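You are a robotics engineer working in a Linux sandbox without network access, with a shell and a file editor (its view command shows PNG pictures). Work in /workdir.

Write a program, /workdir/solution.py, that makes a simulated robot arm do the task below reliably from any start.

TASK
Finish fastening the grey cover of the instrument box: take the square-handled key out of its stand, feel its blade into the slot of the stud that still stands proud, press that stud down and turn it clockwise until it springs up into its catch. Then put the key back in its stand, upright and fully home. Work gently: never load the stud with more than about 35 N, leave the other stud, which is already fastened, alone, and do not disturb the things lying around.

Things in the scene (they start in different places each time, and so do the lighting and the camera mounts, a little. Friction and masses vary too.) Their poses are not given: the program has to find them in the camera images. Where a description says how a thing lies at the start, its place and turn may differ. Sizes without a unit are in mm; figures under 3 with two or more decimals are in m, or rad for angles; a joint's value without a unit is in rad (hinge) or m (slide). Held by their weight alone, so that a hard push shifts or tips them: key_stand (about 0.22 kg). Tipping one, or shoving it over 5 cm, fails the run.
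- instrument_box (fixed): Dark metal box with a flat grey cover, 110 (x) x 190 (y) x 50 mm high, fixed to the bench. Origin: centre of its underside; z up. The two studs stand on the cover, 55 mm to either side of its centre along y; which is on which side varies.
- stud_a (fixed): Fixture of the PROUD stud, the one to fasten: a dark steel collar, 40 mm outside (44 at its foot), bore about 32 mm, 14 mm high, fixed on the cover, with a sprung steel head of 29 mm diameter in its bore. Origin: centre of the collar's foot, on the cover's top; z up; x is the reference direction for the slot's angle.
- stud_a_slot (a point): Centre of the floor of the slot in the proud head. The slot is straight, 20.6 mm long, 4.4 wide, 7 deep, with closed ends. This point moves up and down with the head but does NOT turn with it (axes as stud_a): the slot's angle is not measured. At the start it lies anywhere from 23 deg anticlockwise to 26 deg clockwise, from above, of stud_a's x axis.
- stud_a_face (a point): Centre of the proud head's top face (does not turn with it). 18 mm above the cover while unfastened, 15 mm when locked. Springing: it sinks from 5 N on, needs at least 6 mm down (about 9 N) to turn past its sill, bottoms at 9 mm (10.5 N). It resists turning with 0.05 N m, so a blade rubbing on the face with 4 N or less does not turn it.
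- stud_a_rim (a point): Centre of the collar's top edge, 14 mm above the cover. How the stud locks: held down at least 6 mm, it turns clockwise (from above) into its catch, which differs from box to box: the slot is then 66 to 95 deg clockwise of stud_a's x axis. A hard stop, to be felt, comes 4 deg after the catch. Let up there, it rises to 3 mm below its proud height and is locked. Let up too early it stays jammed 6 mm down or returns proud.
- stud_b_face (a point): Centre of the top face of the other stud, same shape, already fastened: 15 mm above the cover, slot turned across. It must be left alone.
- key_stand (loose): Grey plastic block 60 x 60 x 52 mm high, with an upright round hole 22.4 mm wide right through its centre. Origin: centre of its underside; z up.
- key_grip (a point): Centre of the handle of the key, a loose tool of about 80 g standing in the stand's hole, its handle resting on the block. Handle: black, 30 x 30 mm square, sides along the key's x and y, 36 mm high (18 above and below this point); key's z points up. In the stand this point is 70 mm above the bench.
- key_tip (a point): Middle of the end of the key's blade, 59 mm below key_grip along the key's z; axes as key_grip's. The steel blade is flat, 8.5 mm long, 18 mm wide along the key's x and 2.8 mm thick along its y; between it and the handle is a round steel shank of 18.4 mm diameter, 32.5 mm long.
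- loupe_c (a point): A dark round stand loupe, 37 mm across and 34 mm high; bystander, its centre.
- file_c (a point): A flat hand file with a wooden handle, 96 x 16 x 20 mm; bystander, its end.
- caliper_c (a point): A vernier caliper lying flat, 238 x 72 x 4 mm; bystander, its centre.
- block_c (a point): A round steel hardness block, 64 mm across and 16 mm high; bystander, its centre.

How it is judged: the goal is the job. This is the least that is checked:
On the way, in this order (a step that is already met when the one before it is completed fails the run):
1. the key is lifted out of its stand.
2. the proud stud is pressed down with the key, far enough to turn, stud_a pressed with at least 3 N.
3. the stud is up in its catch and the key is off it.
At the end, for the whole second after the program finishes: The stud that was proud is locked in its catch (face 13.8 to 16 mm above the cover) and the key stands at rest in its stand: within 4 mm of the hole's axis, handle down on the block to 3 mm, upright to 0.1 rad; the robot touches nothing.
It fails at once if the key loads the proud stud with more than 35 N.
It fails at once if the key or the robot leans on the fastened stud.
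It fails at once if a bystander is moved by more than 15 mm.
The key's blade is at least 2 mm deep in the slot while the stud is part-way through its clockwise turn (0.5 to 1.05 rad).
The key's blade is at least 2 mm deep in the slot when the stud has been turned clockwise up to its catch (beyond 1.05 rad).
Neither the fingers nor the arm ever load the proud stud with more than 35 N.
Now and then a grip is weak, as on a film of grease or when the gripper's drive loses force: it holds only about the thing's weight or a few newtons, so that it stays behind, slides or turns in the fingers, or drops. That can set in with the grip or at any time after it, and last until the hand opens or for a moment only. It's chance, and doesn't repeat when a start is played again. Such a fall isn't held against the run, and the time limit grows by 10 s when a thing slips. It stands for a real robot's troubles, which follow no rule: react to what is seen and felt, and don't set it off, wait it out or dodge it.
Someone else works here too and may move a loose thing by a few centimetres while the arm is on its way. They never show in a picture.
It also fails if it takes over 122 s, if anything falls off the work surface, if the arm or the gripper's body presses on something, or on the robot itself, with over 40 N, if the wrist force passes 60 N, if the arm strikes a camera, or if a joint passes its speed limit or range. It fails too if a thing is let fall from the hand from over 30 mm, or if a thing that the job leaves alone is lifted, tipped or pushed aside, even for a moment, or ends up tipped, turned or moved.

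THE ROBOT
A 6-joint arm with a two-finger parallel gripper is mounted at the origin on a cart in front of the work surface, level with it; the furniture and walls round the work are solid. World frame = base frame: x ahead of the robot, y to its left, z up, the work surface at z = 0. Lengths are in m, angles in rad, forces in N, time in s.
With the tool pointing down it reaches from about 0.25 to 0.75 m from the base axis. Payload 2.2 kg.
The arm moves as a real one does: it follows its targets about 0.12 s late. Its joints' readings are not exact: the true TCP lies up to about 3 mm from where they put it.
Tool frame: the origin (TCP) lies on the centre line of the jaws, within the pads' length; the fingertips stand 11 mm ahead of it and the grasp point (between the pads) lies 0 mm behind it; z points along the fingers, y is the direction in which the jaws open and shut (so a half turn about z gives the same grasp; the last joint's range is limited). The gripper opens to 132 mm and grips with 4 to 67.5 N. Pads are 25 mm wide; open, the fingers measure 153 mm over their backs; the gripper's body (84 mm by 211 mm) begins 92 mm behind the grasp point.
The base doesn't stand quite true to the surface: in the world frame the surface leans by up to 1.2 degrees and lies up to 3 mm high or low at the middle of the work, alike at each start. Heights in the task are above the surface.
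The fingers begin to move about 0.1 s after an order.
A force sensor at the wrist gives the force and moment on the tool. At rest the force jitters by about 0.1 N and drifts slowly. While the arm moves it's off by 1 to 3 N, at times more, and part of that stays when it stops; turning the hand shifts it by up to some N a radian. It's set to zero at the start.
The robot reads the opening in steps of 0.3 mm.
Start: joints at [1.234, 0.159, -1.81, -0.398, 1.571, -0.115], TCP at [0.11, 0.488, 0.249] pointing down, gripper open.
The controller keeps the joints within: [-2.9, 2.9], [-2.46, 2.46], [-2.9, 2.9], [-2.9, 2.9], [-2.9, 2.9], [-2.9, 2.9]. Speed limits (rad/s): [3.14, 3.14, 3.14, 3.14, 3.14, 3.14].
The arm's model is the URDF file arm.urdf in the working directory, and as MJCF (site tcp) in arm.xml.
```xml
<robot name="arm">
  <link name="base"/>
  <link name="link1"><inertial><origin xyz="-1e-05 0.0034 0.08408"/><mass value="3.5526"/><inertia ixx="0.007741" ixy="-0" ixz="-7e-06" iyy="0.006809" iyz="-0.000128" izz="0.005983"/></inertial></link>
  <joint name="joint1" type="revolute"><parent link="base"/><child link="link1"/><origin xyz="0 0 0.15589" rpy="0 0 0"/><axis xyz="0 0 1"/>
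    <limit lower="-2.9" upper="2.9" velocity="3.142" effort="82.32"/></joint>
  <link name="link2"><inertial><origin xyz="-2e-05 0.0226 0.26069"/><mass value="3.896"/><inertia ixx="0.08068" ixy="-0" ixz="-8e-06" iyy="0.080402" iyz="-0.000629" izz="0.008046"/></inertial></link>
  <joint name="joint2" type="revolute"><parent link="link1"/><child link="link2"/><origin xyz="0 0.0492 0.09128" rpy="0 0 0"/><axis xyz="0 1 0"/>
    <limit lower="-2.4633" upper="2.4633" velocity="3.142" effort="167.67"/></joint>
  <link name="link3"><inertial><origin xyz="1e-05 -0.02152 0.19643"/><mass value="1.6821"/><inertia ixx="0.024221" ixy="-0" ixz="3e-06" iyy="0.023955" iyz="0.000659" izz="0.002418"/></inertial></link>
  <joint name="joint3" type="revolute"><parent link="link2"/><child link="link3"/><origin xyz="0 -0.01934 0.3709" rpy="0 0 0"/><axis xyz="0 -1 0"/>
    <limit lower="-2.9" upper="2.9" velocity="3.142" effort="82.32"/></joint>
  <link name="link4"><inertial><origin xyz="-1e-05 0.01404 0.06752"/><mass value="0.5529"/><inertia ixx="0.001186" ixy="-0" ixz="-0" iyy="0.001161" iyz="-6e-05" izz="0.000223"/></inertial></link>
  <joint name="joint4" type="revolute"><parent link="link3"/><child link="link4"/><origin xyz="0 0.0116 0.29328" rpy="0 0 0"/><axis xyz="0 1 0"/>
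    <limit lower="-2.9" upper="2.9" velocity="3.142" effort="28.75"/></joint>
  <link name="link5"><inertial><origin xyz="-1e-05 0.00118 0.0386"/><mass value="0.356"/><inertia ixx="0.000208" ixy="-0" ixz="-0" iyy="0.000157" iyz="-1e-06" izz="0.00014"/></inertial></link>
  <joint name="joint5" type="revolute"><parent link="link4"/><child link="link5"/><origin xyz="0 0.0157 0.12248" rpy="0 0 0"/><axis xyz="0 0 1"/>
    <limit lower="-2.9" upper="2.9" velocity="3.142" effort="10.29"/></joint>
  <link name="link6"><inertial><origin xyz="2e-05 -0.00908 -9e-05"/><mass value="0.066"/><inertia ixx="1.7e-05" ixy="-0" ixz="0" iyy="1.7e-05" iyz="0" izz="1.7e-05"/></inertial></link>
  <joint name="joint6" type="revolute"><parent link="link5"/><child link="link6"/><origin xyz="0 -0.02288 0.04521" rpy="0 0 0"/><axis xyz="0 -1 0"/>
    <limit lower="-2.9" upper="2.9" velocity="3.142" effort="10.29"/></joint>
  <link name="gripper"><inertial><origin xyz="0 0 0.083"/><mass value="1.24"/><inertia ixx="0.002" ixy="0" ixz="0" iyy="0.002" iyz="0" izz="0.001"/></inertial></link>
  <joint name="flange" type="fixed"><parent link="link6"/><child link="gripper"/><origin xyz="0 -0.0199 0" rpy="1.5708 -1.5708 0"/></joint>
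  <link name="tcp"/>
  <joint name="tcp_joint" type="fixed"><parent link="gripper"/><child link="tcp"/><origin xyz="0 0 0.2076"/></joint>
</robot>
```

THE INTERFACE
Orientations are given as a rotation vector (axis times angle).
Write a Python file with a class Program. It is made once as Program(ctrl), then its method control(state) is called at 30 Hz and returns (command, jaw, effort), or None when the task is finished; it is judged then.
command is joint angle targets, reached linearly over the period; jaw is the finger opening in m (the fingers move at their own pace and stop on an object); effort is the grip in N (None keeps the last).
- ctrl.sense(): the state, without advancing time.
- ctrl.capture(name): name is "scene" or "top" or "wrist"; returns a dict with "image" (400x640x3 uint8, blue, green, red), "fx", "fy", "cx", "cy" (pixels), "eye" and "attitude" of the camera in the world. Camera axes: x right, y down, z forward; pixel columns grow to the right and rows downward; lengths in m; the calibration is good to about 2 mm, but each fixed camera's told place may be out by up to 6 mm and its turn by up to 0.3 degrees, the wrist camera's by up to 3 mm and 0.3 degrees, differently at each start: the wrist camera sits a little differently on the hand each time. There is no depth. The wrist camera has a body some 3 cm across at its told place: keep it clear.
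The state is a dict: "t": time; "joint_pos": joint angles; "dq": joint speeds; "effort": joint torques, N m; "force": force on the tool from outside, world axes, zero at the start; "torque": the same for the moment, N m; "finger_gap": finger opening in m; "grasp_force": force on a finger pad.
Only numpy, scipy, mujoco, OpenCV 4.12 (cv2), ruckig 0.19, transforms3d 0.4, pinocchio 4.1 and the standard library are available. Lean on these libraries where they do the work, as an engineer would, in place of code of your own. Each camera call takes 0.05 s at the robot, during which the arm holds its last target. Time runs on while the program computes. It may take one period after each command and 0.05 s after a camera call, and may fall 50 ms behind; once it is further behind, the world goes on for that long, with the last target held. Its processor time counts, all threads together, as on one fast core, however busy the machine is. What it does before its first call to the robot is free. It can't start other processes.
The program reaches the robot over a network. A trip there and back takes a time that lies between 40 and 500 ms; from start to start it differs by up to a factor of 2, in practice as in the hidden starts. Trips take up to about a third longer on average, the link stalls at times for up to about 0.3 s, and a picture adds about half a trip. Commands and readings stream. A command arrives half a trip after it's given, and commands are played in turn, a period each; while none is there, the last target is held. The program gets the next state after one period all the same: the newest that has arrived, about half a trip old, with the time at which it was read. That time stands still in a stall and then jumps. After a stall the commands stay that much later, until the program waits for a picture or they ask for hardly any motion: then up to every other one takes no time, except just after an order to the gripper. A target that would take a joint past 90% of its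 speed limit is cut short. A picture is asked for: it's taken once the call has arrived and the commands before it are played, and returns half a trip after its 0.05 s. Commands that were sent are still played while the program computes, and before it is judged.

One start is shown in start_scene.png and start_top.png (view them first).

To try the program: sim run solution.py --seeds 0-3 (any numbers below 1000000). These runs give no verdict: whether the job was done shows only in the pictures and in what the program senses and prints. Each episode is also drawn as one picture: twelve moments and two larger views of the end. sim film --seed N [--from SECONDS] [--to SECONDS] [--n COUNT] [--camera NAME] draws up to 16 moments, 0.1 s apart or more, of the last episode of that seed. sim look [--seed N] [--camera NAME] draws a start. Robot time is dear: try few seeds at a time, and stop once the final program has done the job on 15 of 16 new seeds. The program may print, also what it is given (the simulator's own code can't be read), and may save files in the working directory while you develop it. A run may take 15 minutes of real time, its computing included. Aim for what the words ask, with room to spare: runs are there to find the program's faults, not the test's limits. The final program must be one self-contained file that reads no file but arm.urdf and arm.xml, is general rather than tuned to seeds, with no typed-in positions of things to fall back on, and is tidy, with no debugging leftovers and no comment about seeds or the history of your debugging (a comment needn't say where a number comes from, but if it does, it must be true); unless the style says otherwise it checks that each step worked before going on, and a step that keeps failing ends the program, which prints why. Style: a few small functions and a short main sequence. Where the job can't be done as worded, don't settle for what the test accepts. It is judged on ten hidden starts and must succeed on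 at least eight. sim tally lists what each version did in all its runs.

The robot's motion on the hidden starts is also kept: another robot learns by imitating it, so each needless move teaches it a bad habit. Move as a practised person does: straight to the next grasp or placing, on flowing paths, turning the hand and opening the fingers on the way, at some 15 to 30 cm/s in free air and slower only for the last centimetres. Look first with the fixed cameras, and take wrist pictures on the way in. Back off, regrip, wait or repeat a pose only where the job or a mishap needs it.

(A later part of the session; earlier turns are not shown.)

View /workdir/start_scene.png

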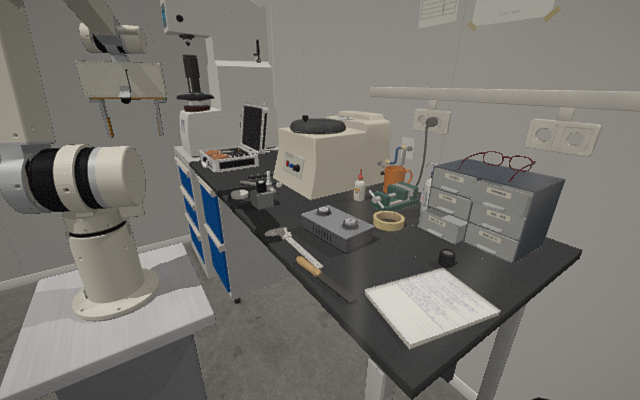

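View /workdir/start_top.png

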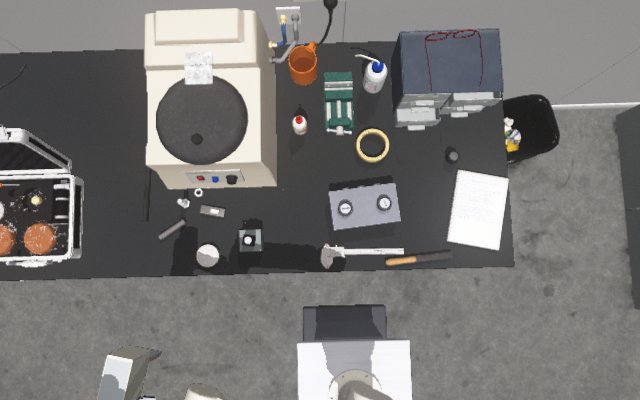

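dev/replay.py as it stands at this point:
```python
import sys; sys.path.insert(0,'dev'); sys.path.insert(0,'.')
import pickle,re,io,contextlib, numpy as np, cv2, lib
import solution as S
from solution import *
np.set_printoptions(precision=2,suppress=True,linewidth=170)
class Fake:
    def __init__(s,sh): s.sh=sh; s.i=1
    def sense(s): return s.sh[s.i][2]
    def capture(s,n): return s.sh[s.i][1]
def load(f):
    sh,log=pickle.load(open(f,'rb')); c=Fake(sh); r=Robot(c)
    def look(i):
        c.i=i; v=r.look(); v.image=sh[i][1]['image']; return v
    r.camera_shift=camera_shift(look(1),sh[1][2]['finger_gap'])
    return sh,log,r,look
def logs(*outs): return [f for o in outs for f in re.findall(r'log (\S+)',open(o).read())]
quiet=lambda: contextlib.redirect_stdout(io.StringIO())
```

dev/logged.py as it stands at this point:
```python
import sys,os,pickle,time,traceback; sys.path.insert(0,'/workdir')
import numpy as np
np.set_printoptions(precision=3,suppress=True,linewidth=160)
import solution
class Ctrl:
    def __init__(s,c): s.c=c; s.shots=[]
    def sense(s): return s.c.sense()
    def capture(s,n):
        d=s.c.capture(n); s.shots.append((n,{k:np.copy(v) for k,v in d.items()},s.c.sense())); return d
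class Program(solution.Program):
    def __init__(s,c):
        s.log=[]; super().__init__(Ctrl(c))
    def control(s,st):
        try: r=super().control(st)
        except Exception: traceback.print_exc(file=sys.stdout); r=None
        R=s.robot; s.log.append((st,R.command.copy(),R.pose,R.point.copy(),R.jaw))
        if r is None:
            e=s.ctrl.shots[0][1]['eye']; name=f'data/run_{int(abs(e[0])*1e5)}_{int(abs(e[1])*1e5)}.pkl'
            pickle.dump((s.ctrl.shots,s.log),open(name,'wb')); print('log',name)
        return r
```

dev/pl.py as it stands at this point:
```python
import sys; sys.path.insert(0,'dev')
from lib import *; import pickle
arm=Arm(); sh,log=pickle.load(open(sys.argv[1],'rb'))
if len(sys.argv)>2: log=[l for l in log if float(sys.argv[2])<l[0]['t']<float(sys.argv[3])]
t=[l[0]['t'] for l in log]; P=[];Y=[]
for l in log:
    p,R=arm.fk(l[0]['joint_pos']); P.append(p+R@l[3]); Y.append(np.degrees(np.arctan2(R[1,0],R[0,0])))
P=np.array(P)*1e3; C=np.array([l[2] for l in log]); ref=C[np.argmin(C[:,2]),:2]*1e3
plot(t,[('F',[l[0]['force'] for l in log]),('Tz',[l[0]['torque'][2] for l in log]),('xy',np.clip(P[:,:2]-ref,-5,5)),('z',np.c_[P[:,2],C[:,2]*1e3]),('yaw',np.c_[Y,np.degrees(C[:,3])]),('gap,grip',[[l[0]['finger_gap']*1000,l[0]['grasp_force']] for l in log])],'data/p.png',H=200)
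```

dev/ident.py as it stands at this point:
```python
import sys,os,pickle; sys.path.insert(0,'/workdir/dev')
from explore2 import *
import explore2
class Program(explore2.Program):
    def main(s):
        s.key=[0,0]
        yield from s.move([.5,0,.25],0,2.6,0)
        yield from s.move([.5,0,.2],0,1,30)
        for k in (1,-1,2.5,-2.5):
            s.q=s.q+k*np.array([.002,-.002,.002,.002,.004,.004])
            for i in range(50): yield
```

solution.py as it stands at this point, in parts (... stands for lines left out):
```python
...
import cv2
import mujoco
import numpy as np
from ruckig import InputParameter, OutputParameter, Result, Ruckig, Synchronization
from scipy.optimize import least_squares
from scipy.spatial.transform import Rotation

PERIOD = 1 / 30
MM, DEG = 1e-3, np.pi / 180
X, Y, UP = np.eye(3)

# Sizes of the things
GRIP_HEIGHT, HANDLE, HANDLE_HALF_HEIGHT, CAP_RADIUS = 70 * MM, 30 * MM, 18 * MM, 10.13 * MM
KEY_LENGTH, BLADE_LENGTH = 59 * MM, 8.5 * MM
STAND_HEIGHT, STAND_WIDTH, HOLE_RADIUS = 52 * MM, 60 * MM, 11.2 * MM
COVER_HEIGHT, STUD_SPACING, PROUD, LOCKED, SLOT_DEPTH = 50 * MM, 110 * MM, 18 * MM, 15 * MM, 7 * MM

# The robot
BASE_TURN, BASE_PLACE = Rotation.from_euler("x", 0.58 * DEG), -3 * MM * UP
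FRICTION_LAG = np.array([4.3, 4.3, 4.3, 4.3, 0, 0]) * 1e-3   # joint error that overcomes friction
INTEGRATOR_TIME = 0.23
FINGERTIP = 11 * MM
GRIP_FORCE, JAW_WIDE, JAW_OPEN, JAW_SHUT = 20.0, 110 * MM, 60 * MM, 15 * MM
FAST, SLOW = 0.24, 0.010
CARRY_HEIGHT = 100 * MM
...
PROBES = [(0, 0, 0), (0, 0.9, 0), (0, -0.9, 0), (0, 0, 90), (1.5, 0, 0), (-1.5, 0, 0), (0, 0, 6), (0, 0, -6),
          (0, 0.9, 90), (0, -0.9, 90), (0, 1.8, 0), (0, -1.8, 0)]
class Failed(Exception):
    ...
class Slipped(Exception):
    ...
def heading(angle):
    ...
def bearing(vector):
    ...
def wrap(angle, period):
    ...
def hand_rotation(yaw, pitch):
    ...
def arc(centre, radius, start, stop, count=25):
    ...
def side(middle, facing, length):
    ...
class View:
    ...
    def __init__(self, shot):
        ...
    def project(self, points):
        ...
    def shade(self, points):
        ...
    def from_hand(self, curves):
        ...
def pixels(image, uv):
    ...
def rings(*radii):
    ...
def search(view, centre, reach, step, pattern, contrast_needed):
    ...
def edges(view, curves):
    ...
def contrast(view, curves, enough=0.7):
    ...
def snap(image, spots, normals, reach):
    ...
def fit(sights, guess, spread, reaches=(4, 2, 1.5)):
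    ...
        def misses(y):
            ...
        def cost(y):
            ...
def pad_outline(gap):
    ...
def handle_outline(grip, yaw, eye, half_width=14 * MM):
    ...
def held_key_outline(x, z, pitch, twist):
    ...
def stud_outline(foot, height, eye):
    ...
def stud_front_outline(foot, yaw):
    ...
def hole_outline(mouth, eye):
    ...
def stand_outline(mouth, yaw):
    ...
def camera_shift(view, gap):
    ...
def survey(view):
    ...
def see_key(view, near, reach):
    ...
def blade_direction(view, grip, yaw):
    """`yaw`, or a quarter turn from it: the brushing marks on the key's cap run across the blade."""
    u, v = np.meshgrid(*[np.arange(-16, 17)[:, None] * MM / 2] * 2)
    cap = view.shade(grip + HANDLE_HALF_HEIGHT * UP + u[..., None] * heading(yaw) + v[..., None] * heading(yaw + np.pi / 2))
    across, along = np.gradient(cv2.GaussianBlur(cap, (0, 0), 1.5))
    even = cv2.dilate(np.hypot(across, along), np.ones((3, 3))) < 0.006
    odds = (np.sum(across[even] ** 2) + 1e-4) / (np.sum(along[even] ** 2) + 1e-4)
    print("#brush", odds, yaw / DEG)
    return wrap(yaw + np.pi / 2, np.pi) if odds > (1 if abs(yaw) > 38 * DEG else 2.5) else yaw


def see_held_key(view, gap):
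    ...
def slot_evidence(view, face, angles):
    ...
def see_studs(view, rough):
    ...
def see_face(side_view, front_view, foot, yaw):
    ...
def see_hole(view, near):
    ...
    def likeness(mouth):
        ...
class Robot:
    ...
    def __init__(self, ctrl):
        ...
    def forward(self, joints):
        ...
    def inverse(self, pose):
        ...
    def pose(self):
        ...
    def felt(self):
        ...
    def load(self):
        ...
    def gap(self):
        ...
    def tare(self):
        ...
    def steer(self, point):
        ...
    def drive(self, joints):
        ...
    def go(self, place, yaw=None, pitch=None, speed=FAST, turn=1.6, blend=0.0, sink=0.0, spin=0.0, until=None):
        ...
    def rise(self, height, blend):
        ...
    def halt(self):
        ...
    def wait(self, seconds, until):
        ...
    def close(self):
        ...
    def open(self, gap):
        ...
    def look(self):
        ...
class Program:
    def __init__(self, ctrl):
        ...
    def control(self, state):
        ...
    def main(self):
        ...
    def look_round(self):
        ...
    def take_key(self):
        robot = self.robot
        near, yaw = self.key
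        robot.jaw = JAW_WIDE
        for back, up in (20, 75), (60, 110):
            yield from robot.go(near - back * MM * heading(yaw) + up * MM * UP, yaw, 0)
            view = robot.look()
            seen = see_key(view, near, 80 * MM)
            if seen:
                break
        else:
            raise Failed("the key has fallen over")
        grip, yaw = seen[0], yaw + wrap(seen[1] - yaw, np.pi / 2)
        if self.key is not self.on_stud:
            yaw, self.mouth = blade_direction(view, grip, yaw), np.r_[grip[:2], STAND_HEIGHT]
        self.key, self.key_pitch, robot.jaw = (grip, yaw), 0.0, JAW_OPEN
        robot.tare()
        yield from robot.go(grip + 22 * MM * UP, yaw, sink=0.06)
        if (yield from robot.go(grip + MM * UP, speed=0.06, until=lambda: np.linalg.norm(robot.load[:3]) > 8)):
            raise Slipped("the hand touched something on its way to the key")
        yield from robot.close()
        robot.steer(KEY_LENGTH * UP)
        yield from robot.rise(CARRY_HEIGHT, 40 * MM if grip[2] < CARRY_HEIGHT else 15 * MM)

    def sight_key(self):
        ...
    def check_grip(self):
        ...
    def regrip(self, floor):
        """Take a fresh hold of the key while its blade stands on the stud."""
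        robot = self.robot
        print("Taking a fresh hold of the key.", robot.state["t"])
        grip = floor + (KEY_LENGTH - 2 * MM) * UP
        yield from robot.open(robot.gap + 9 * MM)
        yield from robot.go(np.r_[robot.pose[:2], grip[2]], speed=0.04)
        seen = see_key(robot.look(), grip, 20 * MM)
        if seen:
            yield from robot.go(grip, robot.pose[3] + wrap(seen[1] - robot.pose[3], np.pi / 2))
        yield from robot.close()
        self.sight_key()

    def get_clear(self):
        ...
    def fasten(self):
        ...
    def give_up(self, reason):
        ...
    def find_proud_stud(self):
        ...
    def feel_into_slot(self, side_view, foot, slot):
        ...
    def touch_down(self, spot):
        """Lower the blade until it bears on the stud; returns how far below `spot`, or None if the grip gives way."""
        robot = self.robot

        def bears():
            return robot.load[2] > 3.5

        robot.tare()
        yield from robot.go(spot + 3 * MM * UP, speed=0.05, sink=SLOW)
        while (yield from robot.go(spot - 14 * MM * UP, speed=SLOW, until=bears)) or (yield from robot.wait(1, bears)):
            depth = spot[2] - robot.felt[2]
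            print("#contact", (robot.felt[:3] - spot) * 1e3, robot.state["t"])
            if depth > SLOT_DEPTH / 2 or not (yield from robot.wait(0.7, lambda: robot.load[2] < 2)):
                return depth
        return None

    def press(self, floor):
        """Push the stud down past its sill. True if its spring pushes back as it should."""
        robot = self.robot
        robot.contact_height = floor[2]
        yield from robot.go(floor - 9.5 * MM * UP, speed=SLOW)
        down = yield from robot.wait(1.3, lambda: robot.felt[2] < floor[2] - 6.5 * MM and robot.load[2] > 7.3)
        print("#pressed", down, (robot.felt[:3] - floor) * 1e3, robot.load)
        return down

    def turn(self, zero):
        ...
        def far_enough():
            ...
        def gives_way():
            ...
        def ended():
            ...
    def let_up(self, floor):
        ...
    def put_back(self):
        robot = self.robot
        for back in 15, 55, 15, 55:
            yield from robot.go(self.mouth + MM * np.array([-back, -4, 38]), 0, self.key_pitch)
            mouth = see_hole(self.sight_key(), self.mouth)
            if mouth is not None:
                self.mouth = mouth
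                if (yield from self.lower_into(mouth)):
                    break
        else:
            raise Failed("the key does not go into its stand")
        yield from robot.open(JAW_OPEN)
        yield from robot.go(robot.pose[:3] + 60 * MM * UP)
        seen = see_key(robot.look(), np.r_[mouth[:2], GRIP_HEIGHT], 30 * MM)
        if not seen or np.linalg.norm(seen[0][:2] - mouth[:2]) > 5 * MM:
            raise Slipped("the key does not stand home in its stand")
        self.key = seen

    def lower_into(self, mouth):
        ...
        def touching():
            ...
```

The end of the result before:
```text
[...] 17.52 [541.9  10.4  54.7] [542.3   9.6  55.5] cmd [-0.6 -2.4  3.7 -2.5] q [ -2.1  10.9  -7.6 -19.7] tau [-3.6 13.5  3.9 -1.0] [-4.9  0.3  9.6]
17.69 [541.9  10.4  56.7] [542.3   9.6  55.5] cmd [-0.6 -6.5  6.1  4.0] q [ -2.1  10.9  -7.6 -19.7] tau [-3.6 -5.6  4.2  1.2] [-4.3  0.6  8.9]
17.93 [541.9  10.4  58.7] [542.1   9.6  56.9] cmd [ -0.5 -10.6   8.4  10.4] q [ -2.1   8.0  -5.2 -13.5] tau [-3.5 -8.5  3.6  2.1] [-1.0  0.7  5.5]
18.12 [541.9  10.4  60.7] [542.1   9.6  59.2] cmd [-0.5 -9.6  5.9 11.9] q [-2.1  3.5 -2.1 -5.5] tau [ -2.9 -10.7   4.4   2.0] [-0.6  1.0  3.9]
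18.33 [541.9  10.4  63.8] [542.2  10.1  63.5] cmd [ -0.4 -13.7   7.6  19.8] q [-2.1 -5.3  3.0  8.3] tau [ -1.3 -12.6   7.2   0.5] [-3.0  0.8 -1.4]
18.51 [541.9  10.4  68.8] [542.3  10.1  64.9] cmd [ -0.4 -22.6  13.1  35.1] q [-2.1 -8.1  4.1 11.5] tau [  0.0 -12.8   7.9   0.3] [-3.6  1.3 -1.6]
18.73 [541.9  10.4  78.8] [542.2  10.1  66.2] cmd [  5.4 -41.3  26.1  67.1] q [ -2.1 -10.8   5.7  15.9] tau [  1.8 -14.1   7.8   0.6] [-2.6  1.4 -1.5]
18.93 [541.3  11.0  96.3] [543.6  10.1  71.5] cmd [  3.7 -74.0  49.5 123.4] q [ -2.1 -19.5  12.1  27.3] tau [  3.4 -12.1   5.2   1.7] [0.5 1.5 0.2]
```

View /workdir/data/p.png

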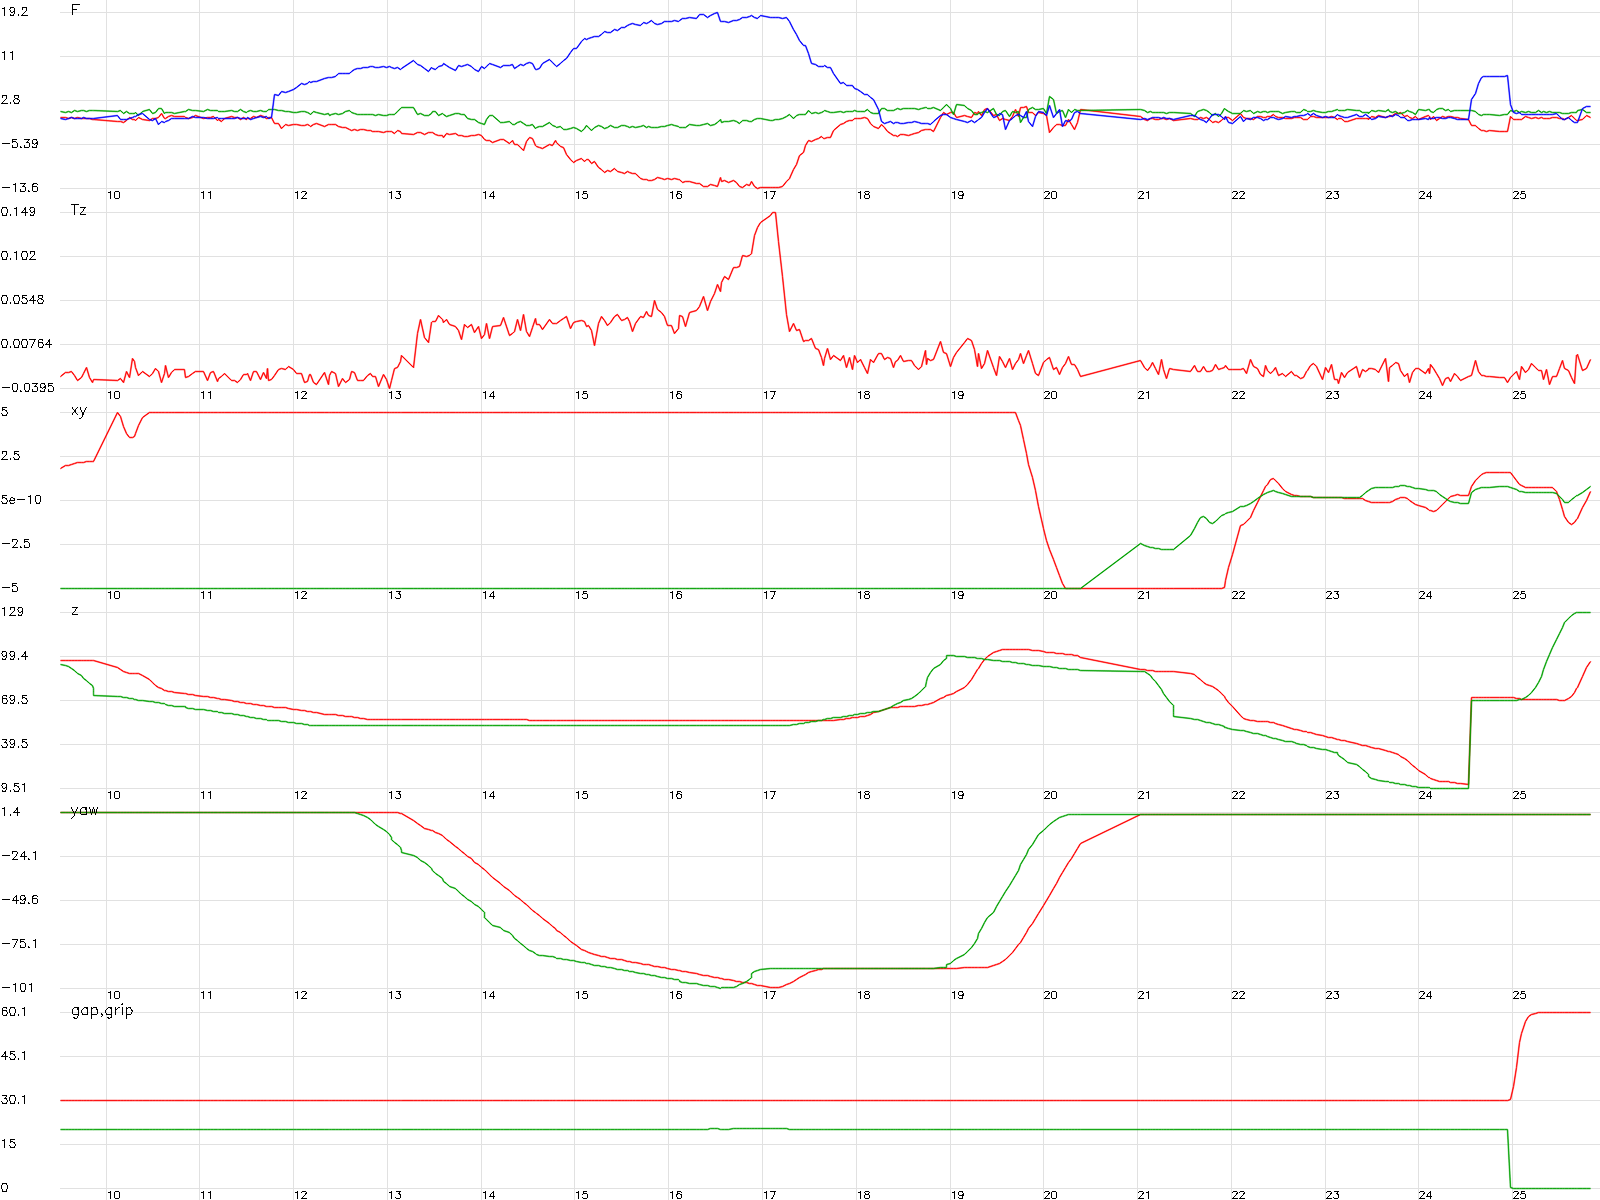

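```bash
cd /workdir; cat > dev/v5.py <<'E'
from replay import *
for f in logs(*sys.argv[1:]):
    sh,log,r,look=load(f) if 0 else (*pickle.load(open(f,'rb')),None,None); r=Robot(Fake(sh)); A=[];b=[];y0=None;F=[]
    for s,q,pose,pt,jaw in log:
        p,R=r.forward(s['joint_pos']); p=p+R@pt; yaw=bearing(R[:,0])
        if s['force'][2]>6 and pt[2]>.03 and p[2]>.04:
            if y0 is None: y0=yaw
            if yaw<y0-15*DEG and pose[3]<yaw: A.append([*heading(yaw+np.pi/2)[:2],1]); b.append((p-pose[:3])@heading(yaw+np.pi/2)*1e3); F.append(s['force']@heading(yaw+np.pi/2))
    A=np.array(A); x=np.linalg.lstsq(np.r_[A,[[0,0,30]]],np.r_[b,0],rcond=None)[0]
    print(f,'C-spot along,across',np.array([x[:2]@heading(y0)[:2],x[:2]@heading(y0+np.pi/2)[:2]]),'rms',np.std(A@x-b).round(2),'Fn',np.array(F)[[0,len(F)//2,-1]])
E
python3 dev/v5.py data/out2.txt
```

```text
data/run_37396_8199.pkl C-spot along,across [0.17 0.23] rms 0.03 Fn [ 0.16 -6.09 -6.82]
data/run_36954_6220.pkl C-spot along,across [ 0.42 -0.1 ] rms 0.04 Fn [-1.69 -3.8  -5.6 ]
data/run_38248_8521.pkl C-spot along,across [0.06 0.45] rms 0.05 Fn [-3.73 -5.35 -6.77]
data/run_38409_9159.pkl C-spot along,across [ 0.   -0.32] rms 0.11 Fn [ -1.04  -8.96 -13.24]
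```

```bash
cd /workdir; python3 - <<'E'
s=open('solution.py').read()
s=s.replace("floor - 9.5 * MM * UP","floor - 8.7 * MM * UP").replace("robot.felt[2] < floor[2] - 6.5 * MM and robot.load[2] > 7.3","robot.felt[2] < floor[2] - 6.3 * MM and robot.load[2] > 7")
s=s.replace('''        robot = self.robot

        def bears():
            return robot.load[2] > 3.5
''','''        robot, heights = self.robot, []

        def bears():
            if not heights or heights[-1] != robot.felt[2]:
                heights.append(robot.felt[2])
            return robot.load[2] > 3.5
''').replace("depth = spot[2] - robot.felt[2]\n","depth = spot[2] - np.mean(heights[-2:])\n")
open('solution.py','w').write(s)
E
cat > dev/sum.sh <<'E'
grep -v 'drawn\|printed\|#key\|#loose\|#shift\|#stud' $1 | sed 's/(forces smoothed.*limit)//' | cut -c1-150
E
sim run dev/logged.py --seeds 200-209 > data/out3.txt; sh dev/sum.sh data/out3.txt
```

```text
seed 200: ran (27.99 s, 0.38 s of it while the program computed)
  peaks : {'wrist_N': 9.93, 'joint_speed': 0.39}
    #brush 0.42323506 -28.74169080176155
    #held [-1.124  2.116  0.022 -0.024]
    #slots [0.331 0.002] [0.013 0.099] [1.092 1.235]
    #held [-1.085  2.038  0.03  -0.007]
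    #foot [510.977  53.963  49.254] 0.84 0.98
    #contact [ 0.394 -0.026 -7.054] 10.35
    #pressed True [ 0.839 -0.012 -6.593] [-2.093 -0.129  7.816 -0.182  0.62  -0.015]
    #stop True -103.058488299745 -108.43176388063699 [-3.702 -1.421  9.361 -0.356  1.254  0.084] 16.5667
    #rest -2.4976371463375364 18.1583
    #held [-1.159  2.226  0.027 -0.011]
    #hole [426.519 277.006  51.99 ] 1.0 1.7647929
    #home False [ 0.749 -0.676 -1.262]
    Done: the stud is locked and the key is in its stand.
    log data/run_39813_7116.pkl
seed 201: ran (28.4 s, 0.39 s of it while the program computed)
  peaks : {'wrist_N': 12.51, 'joint_speed': 0.25}
    #brush 0.2545495 -20.55241106006821
    #held [-0.609  1.774 -0.091  0.022]
    #slots [ 0.373 -0.   ] [0.019 0.15 ] [12.005 -3.041]
    #held [-0.53   1.671 -0.03   0.019]
    #foot [ 556.041 -103.73    50.531] 0.92 0.98
    #contact [ 0.429 -0.261 -7.707] 10.8083
    #pressed True [ 0.964 -0.371 -6.365] [-1.708  0.131  8.365 -0.003  0.386 -0.003]
    #stop True -104.20036334825149 -108.66329908950216 [-7.722 -2.163  9.812 -0.458  1.923  0.076] 17.4083
    #rest -2.4848208700082792 18.825
    #held [-0.509  1.382 -0.195  0.017]
    #hole [426.192 256.433  51.992] 1.0 1.7924922
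    #home True [ 0.933 -0.488 -0.409]
    Done: the stud is locked and the key is in its stand.
    log data/run_37048_9998.pkl
seed 202: ran (28.97 s, 0.34 s of it while the program computed)
  peaks : {'wrist_N': 12.45, 'joint_speed': 0.28}
    #brush 0.11460819 14.75536735915345
    #held [-0.66   2.012 -0.063  0.009]
    #slots [0.005 0.579] [0.067 0.004] [-2.729  1.357]
    #held [-0.668  2.159 -0.013  0.016]
    #foot [ 568.094 -116.626   50.729] 0.9 0.94
    #contact [ 0.761 -0.231 -8.442] 11.525
    #pressed True [ 1.033 -0.277 -6.449] [-1.786 -0.121  8.141 -0.012  0.485 -0.008]
    #stop True -100.97641611747011 -105.69885756394586 [-5.196 -4.177  9.998 -0.798  1.435  0.081] 17.5667
    #rest -2.422419767666523 19.1083
    #held [-0.754  2.234 -0.096  0.024]
    #hole [428.247 165.814  51.992] 1.0 1.8207314
    #home False [ 0.298 -0.805 -1.251]
    Done: the stud is locked and the key is in its stand.
    log data/run_40467_8812.pkl
seed 203: ran (28.8 s, 0.46 s of it while the program computed)
  peaks : {'wrist_N': 10.88, 'joint_speed': 0.37}
    #brush 0.28985226 -23.60637405365634
    #held [-1.036  1.444 -0.014  0.023]
    #slots [0.16  0.001] [-0.     0.203] [21.434  1.166]
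    #held [-1.209  1.994  0.016  0.011]
    #foot [509.802 -31.     50.42 ] 0.81 0.73
    #contact [ 0.151  0.033 -8.268] 11.6
    #pressed True [ 0.661 -0.017 -6.841] [-2.887  0.205  9.206  0.037  0.94  -0.022]
    #stop True -92.19127788577886 -97.56768805500612 [-3.769 -2.859 10.041 -0.714  1.624  0.086] 17.3667
    #rest -2.8264718165851024 18.9083
    #held [-1.266  2.194  0.021  0.017]
    #hole [492.454 289.6    51.993] 1.0 1.7491891
    #home False [ 0.872 -1.106 -1.281]
    Done: the stud is locked and the key is in its stand.
    log data/run_37404_9241.pkl
seed 204: ran (26.65 s, 0.33 s of it while the program computed)
  peaks : {'wrist_N': 10.75, 'joint_speed': 0.42}
    #brush 1.2295722 27.137336364029228
    #held [-0.095  1.764 -0.22  -0.004]
    #slots [ 0.184 -0.001] [-0.007  0.243] [13.216  1.703]
    #held [-0.146  1.862 -0.22   0.009]
    #foot [575.827 -18.425  50.204] 0.94 0.94
    #contact [ 0.745 -0.077 -7.861] 10.7167
    #pressed True [ 1.047 -0.097 -6.522] [-1.134 -0.861  8.01  -0.156  0.217  0.   ]
    #stop True -91.3489812032128 -95.39990852767988 [-3.407 -2.018  9.902 -0.551  1.106  0.085] 15.9333
    #rest -2.5447964924175186 17.3667
    #held [-0.227  2.062 -0.243  0.01 ]
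    #hole [508.263 160.196  51.998] 0.98 1.7297728
    #home True [ 0.37  -0.326 -1.062]
    Done: the stud is locked and the key is in its stand.
    log data/run_37523_7189.pkl
seed 205: ran (26.43 s, 0.36 s of it while the program computed)
  peaks : {'wrist_N': 11.16, 'joint_speed': 0.4}
    #brush 0.31678343 26.996627700515262
    #held [-0.672  1.8   -0.194  0.007]
    #slots [ 0.18  -0.001] [0.001 0.244] [10.754 -0.737]
    #held [-0.523  1.522 -0.161  0.012]
    #foot [544.391  -9.491  50.45 ] 0.96 0.94
    #contact [ 0.981 -0.143 -7.719] 10.1583
    #pressed True [ 1.074 -0.131 -6.601] [-1.471 -0.433  8.053 -0.13   0.432 -0.001]
    #stop True -92.82747989713592 -97.61131439960518 [-6.214 -0.918  9.336 -0.54   1.535  0.09 ] 15.5167
    #rest -2.3045045057797227 17.025
    #held [-0.614  1.321 -0.245  0.014]
    #hole [398.298 189.807  52.004] 0.96 1.6172254
    #home True [ 1.778 -0.401 -0.317]
    Done: the stud is locked and the key is in its stand.
    log data/run_38031_7293.pkl
seed 206: ran (26.07 s, 0.47 s of it while the program computed)
  peaks : {'wrist_N': 9.36, 'joint_speed': 0.38}
    #brush 0.55057704 22.611952818890696
    #held [-0.786  2.774  0.002 -0.032]
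    #slots [-0.001  0.439] [0.102 0.001] [-2.451 -4.328]
    #held [-0.851  3.052  0.003 -0.009]
    #foot [558.912 -56.595  51.506] 0.78 0.88
    #contact [  0.506   0.016 -10.331] 11.2
    #pressed True [ 0.532  0.031 -6.432] [-3.076 -0.418  8.169 -0.003  0.802 -0.019]
    #stop True -83.84463627101354 -87.97144059940177 [-3.887 -1.577  8.169 -0.444  1.08   0.089] 15.3583
    #rest -3.548495633744507 16.625
    #held [-0.897  2.92  -0.051 -0.02 ]
    #hole [470.167 154.427  51.992] 0.98 1.7371585
    #home False [ 0.11  -0.397 -1.537]
    Done: the stud is locked and the key is in its stand.
    log data/run_39022_9131.pkl
seed 207: ran (28.17 s, 0.51 s of it while the program computed)
  peaks : {'wrist_N': 10.78, 'joint_speed': 0.35}
    #brush 1.0640055 -27.035921648212742
    #held [-0.404  1.391 -0.079  0.005]
    #slots [-0.003  0.654] [0.185 0.004] [  2.845 -12.241]
    #held [-0.524  1.731 -0.097  0.   ]
    #foot [ 429.139 -150.885   50.094] 0.82 0.87
    #contact [ 0.409 -0.099 -7.735] 10.8333
    #pressed True [ 0.811 -0.265 -6.585] [-1.807  0.336  9.213  0.163  0.611  0.005]
    #stop True -106.19956609761273 -111.7214617172569 [-5.299 -0.888  8.608 -0.42   1.614  0.093] 17.0833
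    #rest -2.488857922440045 18.6583
    #held [-0.375  1.302 -0.07   0.002]
    #hole [409.844 193.354  51.981] 0.98 1.7761834
    #home True [ 1.288 -0.873 -0.431]
    Done: the stud is locked and the key is in its stand.
    log data/run_36982_6591.pkl
seed 208: ran (28.46 s, 0.33 s of it while the program computed)
  peaks : {'wrist_N': 13.22, 'joint_speed': 0.52}
    #brush 7.077091 -40.54040944636438
    #held [ 0.012  1.445 -0.087  0.008]
    #slots [-0.     0.502] [0.072 0.005] [-0.153 12.677]
    #held [-0.046  1.632 -0.057  0.015]
    #foot [ 530.405 -115.261   51.302] 0.89 0.96
    #contact [ 0.293 -0.285 -8.711] 12.3583
    #pressed True [ 0.863 -0.442 -6.443] [-2.052  0.431  8.498  0.028  0.583 -0.017]
    #stop True -83.23223552059399 -89.1836487731916 [-6.094 -1.634 10.485 -0.79   1.836  0.067] 17.1167
    #rest -2.0958236268393065 18.7917
    #held [-0.011  1.489 -0.115  0.007]
    #hole [463.598 175.563  52.004] 0.96 1.7545823
    #home True [ 0.691 -0.595 -0.599]
    Done: the stud is locked and the key is in its stand.
    log data/run_40914_8393.pkl
seed 209: ran (27.25 s, 0.34 s of it while the program computed)
  peaks : {'wrist_N': 12.83, 'joint_speed': 0.4}
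    #brush 0.27917796 17.028258724143896
    #held [-0.103  1.298 -0.025 -0.018]
    #slots [0.009 0.527] [0.09  0.007] [-1.276 17.925]
    #held [-0.069  1.322  0.064 -0.006]
    #foot [564.984 -79.568  51.166] 0.89 0.94
    #contact [ 0.883 -0.111 -8.347] 11.5667
    #pressed True [ 1.107 -0.138 -6.578] [-1.092 -0.593  8.318 -0.078  0.328 -0.001]
    #stop True -83.05872596337966 -88.35640903521592 [-7.905 -2.005  9.735 -0.515  2.028  0.076] 16.2083
    #rest -2.713205278421456 17.725
    #held [-0.137  1.381 -0.045 -0.007]
    #hole [500.215 129.587  52.004] 0.78 1.4927212
    #home True [ 0.911 -0.227 -0.448]
    Done: the stud is locked and the key is in its stand.
    log data/run_37787_7556.pkl
10 run
```

```bash
cd /workdir; cat > dev/v6.py <<'E'
from replay import *
ims=[]
for f in logs(*sys.argv[1:]):
    with quiet():
        sh,log,r,look=load(f); key,_=survey(View(sh[0][1])); v=look(2); grip,yaw=see_key(v,key,.08)
    g=np.array([[l[0]['t'],l[0]['grasp_force'],l[0]['finger_gap'],l[4]] for l in log]); h=g[(g[:,2]<.032)&(g[:,3]<.02)][4:]
    u,w=np.meshgrid(*[np.arange(-16,17)*MM/2]*2); cap=v.shade(grip+.018*UP+u[...,None]*heading(yaw)+w[...,None]*heading(yaw+np.pi/2))
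    res=[]
    for sg in (1.5,):
        a,b=np.gradient(cv2.GaussianBlur(cap,(0,0),sg)); even=cv2.dilate(np.hypot(a,b),np.ones((3,3)))<.006; res.append((np.sum(a[even]**2)+1e-4)/(np.sum(b[even]**2)+1e-4))
    even=cv2.dilate(np.hypot(a,b),np.ones((3,3)))<.008
    ea=np.sum((a*even).sum(1)**2/(even.sum(1)+5)); eb=np.sum((b*even).sum(0)**2/(even.sum(0)+5)); res+=[ea*1e4,eb*1e4,(ea+2e-5)/(eb+2e-5)]
    print(f,'min grip',h[:,1].min().round(1),'yaw',round(yaw/DEG),np.array(res),even.mean().round(2),np.exp(np.median(cap)).round()-10)
    ims.append(cv2.resize(np.clip(128+(cap-np.median(cap))*3000,0,255).astype(np.uint8),None,fx=6,fy=6))
while len(ims)%7: ims.append(0*ims[0])
cv2.imwrite('data/m.png',np.vstack([np.hstack(ims[i:i+7]) for i in range(0,len(ims),7)]))
E
python3 dev/v6.py data/out[123].txt; python3 dev/pl.py data/run_39022_9131.pkl 8 18
```

View /workdir/data/m.png

View /workdir/data/p.png

```text
data/run_40311_9823.pkl min grip 24.9 yaw -30 [ 0.22  1.59 13.41  0.13] 0.65 158.0
data/run_40289_8749.pkl min grip 24.8 yaw 3 [0.66 1.89 3.27 0.6 ] 0.68 237.0
data/run_38910_8029.pkl min grip 7.2 yaw 30 [ 0.17  1.48 16.81  0.1 ] 0.68 238.0
data/run_40436_7981.pkl min grip 24.8 yaw 33 [ 0.16  1.96 26.78  0.08] 0.66 155.0
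data/run_40509_8566.pkl min grip 24.9 yaw 25 [ 0.37  2.57 10.19  0.27] 0.66 224.0
data/run_37944_8618.pkl min grip 24.8 yaw 12 [ 0.25  2.   12.83  0.17] 0.39 172.0
data/run_37396_8199.pkl min grip 20.0 yaw -37 [ 0.22  2.36 18.44  0.14] 0.65 242.0
data/run_36954_6220.pkl min grip 20.0 yaw 42 [3.59 8.71 3.55 2.38] 0.62 227.0
data/run_38248_8521.pkl min grip 20.0 yaw -42 [ 0.27  1.33 10.43  0.14] 0.68 253.0
data/run_38409_9159.pkl min grip 20.0 yaw 16 [ 0.19  1.74 15.05  0.13] 0.67 230.0
data/run_39813_7116.pkl min grip 20.0 yaw -29 [0.42 1.19 7.49 0.18] 0.35 186.0
data/run_37048_9998.pkl min grip 20.0 yaw -21 [0.25 1.15 9.2  0.14] 0.49 201.0
data/run_40467_8812.pkl min grip 20.0 yaw 15 [ 0.12  2.03 31.29  0.07] 0.39 161.0
data/run_37404_9241.pkl min grip 20.0 yaw -24 [0.29 0.97 8.24 0.14] 0.67 253.0
data/run_37523_7189.pkl min grip 20.0 yaw 27 [1.23 1.16 0.4  2.29] 0.71 255.0
data/run_38031_7293.pkl min grip 20.0 yaw 27 [0.31 1.57 9.31 0.19] 0.68 247.0
data/run_39022_9131.pkl min grip 20.0 yaw 23 [0.55 1.69 3.57 0.5 ] 0.51 180.0
data/run_36982_6591.pkl min grip 20.0 yaw -27 [1.06 0.1  0.07 1.11] 0.74 255.0
data/run_40914_8393.pkl min grip 20.0 yaw -41 [ 6.98 84.28  1.83 41.55] 0.66 153.0
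data/run_37787_7556.pkl min grip 20.0 yaw 17 [0.28 1.33 8.2  0.18] 0.69 252.0
```

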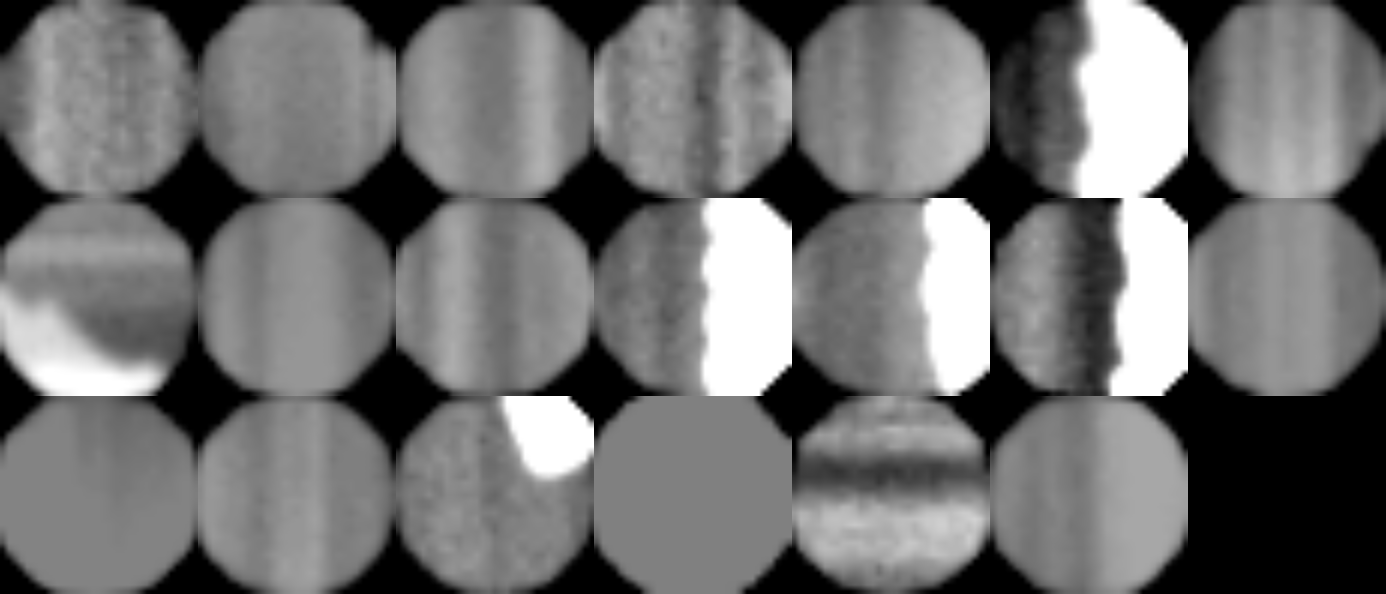

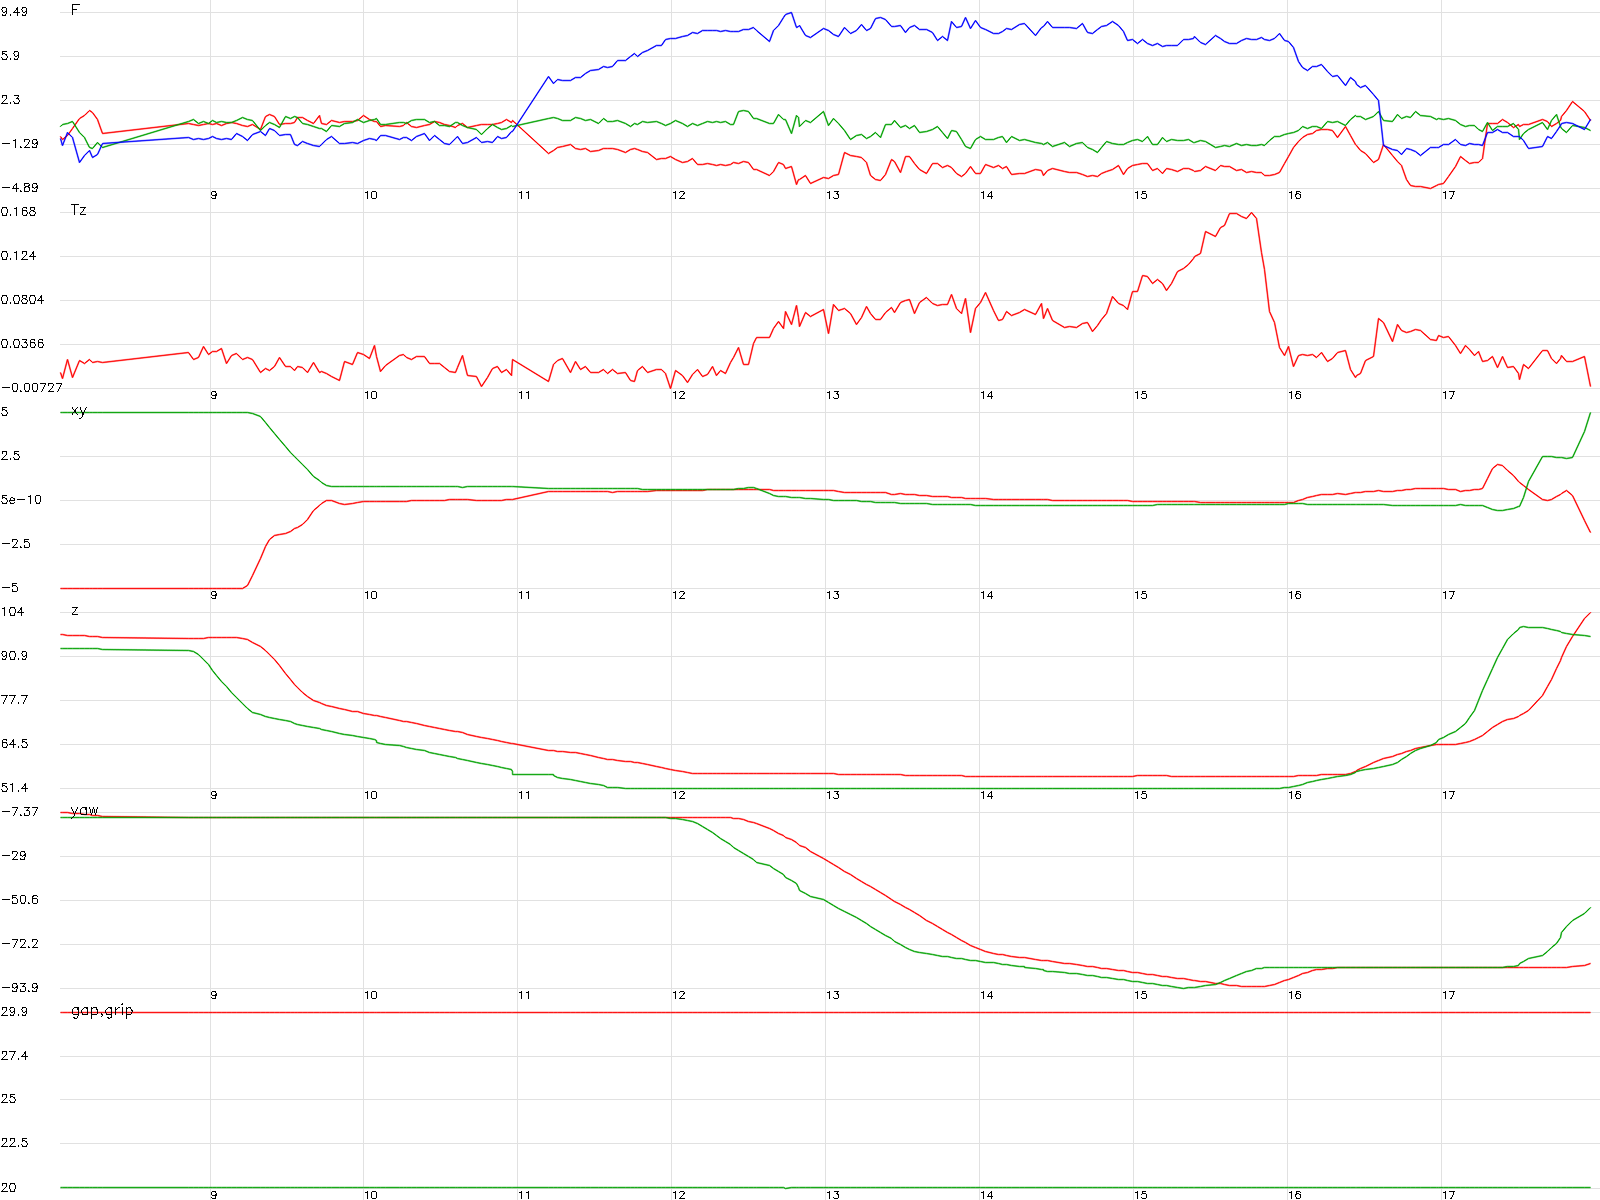

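```bash
cd /workdir; python3 - <<'E'
s=open('solution.py').read()
s=s.replace("10.13 * MM","10.08 * MM")
s=s.replace("odds > (1 if abs(yaw) > 38 * DEG else 2.5)","odds > np.interp(abs(yaw) / DEG, [35, 45, 55], [2.5, 1, 0.4])")
s=s.replace('''        for back in 15, 55, 15, 55:
            yield from robot.go(self.mouth + MM * np.array([-back, -4, 38]), 0, self.key_pitch)
''','''        for back in 20, 60, 20, 60:
            outward = bearing(self.mouth)
            offset = 38 * UP - back * heading(outward) - 4 * heading(outward + np.pi / 2)
            yield from robot.go(self.mouth + offset * MM, 0, self.key_pitch)
''')
open('solution.py','w').write(s)
E
cat > dev/inject.py <<'E'
import sys; sys.path.insert(0,'/workdir/dev')
import logged, solution; from solution import *
class Base(logged.Program):
    faults=[]   # (trigger(program), kind)
    def __init__(s,c):
        s.todo=list(s.faults); s.fault=None; s.phase=None; super().__init__(c)
    def touch_down(s,*a): s.phase='touch'; return super().touch_down(*a)
    def press(s,*a): s.phase='press'; return super().press(*a)
    def turn(s,*a): s.phase='turn'; return super().turn(*a)
    def let_up(s,*a): s.phase='letup'; return super().let_up(*a)
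    def take_key(s,*a): s.phase='take'; return super().take_key(*a)
    def find_proud_stud(s,*a): s.phase='carry'; return super().find_proud_stud(*a)
    def put_back(s,*a): s.phase='back'; return super().put_back(*a)
    def lower_into(s,*a): s.phase='lower'; return super().lower_into(*a)
    def control(s,st):
        r=super().control(st)
        if r is None: return r
        q,jaw,eff=r; R=s.robot; z=R.pose[2]+R.point[2]
        if s.fault and (jaw>.032 or z>s.z0+s.span): print('  <fault over>',st['t']); s.fault=None
        if not s.fault and s.todo and jaw<.02 and s.todo[0][0](s):
            _,s.fault,s.span=s.todo.pop(0); s.z0=z; print('  <fault>',s.fault,s.phase,st['t'])
        if s.fault=='loose': jaw=.0308
        if s.fault=='weak': eff=4
        return q,jaw,eff
E
cat > dev/iA.py <<'E'
import sys; sys.path.insert(0,'/workdir/dev')
from inject import *
class Program(Base):
    faults=[(lambda s:s.phase=='take' and s.robot.holding,'loose',.04),
            (lambda s:s.phase=='touch' and s.robot.pose[2]<.0625,'loose',.04),
            (lambda s:s.fastened,'loose',.035)]
E
cat > dev/iB.py <<'E'
import sys; sys.path.insert(0,'/workdir/dev')
from inject import *
class Program(Base):
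    faults=[(lambda s:s.phase=='take','weak',.04),
            (lambda s:s.phase=='press','weak',.04),
            (lambda s:s.phase=='turn' and s.robot.pose[3]<-55*DEG,'loose',.04)]
    def look_round(s):
        super().look_round(); s.key=(s.key[0]+[.03,-.025,0],s.key[1])
    def put_back(s):
        s.mouth=s.mouth+[.03,.025,0]; return super().put_back()
E
sim run dev/iA.py --seeds 210 > data/oA.txt; sim run dev/iB.py --seeds 211 > data/oB.txt; cat data/oA.txt data/oB.txt | grep -v '#loose\|#stud\|#slots' | cut -c1-150
```

```text
seed 210: ran (32.66 s, 0.3 s of it while the program computed)
  peaks (forces smoothed over 0.04 s; joint_speed as a share of its limit): {'wrist_N': 28.09, 'joint_speed': 0.32}
  printed:
    #key 0.96 1.0 [406.875 138.305  70.001  25.673  15.346]
    #shift [ 1.697 -0.844 -1.232] 1.0
    #key 0.97 1.0 [406.481 148.009  70.021  25.39   14.237]
    #brush 0.113337554 25.390294871394502
      <fault> loose take 4.6333
      <fault over> 5.1333
    Slip: the key has left the fingers 5.5083
    #key 0.97 0.99 [404.643 149.808  70.02   25.318  14.222]
    #brush 0.14251421 25.317574166693376
    #held [-0.251  1.562 -0.083 -0.008]
    #held [-0.292  1.746 -0.061  0.003]
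    #foot [ 568.134 -106.952   50.778] 0.92 0.96
      <fault> loose touch 15.0667
    Taking a fresh hold of the key. 16.9083
      <fault over> 16.9083
    #key 0.97 0.77 [ 567.654 -107.12   118.821    7.329   14.234]
    #held [ 0.185 -0.987 -0.113 -0.033]
    #depth 8.012787720783031
    #pressed True [ 0.619 -0.504 -7.738] [-2.135  0.346  9.866  0.184  0.55   0.025]
    #stop True -86.08540127798692 -90.29172162001959 [-16.622  -3.344  24.017  -0.992   4.441   0.067] 24.2167
    #rest -2.4285348586017137 25.9
      <fault> loose letup 25.9
      <fault over> 26.65
    Slip: the key has left the fingers 27.0667
    #key 0.54 0.19 [394.507  89.241  69.993  -1.926  13.507]
    #key 0.54 0.2 [408.032 168.463  70.002   8.212  14.146]
    Stopped: the key has fallen over
    log data/run_37557_8178.pkl
seed 210 drawn, picture: /workdir/pics/film_35_210.png
1 run
seed 211: ran (48.34 s, 0.51 s of it while the program computed)
  peaks (forces smoothed over 0.04 s; joint_speed as a share of its limit): {'wrist_N': 23.89, 'joint_speed': 0.36}
  printed:
    #key 0.99 1.0 [393.989 264.257  70.    -38.218  14.792]
    #shift [-0.824  1.337 -0.715] 0.9215686274509803
    #key 0.96 0.88 [394.609 265.302  70.015 -38.879  14.141]
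    #brush 0.21798632 -38.87941488313814
      <fault> weak take 4.05
    Slip: the fingers did not get a firm hold of the handle 5.5583
      <fault over> 5.5917
    #key 0.97 0.99 [393.613 266.24   70.02  -38.836  14.256]
    #brush 0.1505114 -38.83600237382533
    #held [-0.041  1.275 -0.049  0.008]
    #held [-0.066  1.355 -0.059  0.012]
    #foot [550.46  -41.128  50.03 ] 0.96 0.96
    #contact [ 0.747 -0.205 -7.292] 15.425
      <fault> weak press 15.425
    #pressed True [ 0.706 -0.139 -7.203] [-0.543 -0.869  7.281 -0.129  0.251 -0.002]
    #stop False -48.058159210861255 -63.588982008101986 [-0.645 -1.633  3.521 -0.443  0.095  0.037] 17.225
    #rest -8.592937458324096 18.4
    Taking a fresh hold of the key. 18.7583
      <fault over> 18.7583
    #key 0.95 0.74 [552.767 -42.    117.808 -39.519  13.685]
    #held [ 0.477  4.021 -0.221 -0.001]
    #pressed True [ 0.491  0.155 -7.464] [-2.425 -5.054  8.938 -1.662  0.626 -0.068]
      <fault> loose turn 22.0667
    #stop False -59.43465421027279 -71.05669847810138 [-0.098  0.57   0.999  0.025  0.08  -0.003] 22.4083
    #rest -12.860579417750499 23.175
    Taking a fresh hold of the key. 23.5417
      <fault over> 23.5417
    #key 0.96 0.81 [555.669 -40.177 117.817  35.467  13.728]
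    #held [-1.26   2.265 -0.249 -0.1  ]
    #pressed True [ 0.431 -0.274 -6.455] [-4.417 -0.857  9.802 -0.183  1.222 -0.008]
    #stop True -79.34354047081627 -82.99029747233357 [-9.713 -3.082 16.862 -0.91   2.615  0.078] 28.5083
    #rest -0.9271804945317763 30.6667
    Taking a fresh hold of the key. 31.1583
    #key 0.96 0.85 [550.794 -39.986 117.857  20.663  13.918]
    #held [-2.47  -0.673 -0.242  0.004]
    #pressed True [ 0.378 -0.774 -6.641] [-2.816  1.069  9.468  0.309  0.828  0.015]
    #stop True -88.92359105474983 -92.97325896323073 [-11.451   0.919  20.463   0.229   3.151   0.197] 36.1917
    #rest -1.5934834145343442 37.925
    #held [-2.871  0.399 -0.19  -0.005]
    #hole [423.881 297.259  52.001] 0.2 0.62251097
    #held [-2.828  0.34  -0.179 -0.013]
    #hole [394.521 264.503  51.99 ] 0.9 1.86425
    #home True [ 0.633 -0.864 -0.554]
    #key 0.95 0.92 [395.766 264.579  70.023  -0.095  13.985]
    Done: the stud is locked and the key is in its stand.
    log data/run_38981_8920.pkl
seed 211 drawn, picture: /workdir/pics/film_36_211.png
1 run
```

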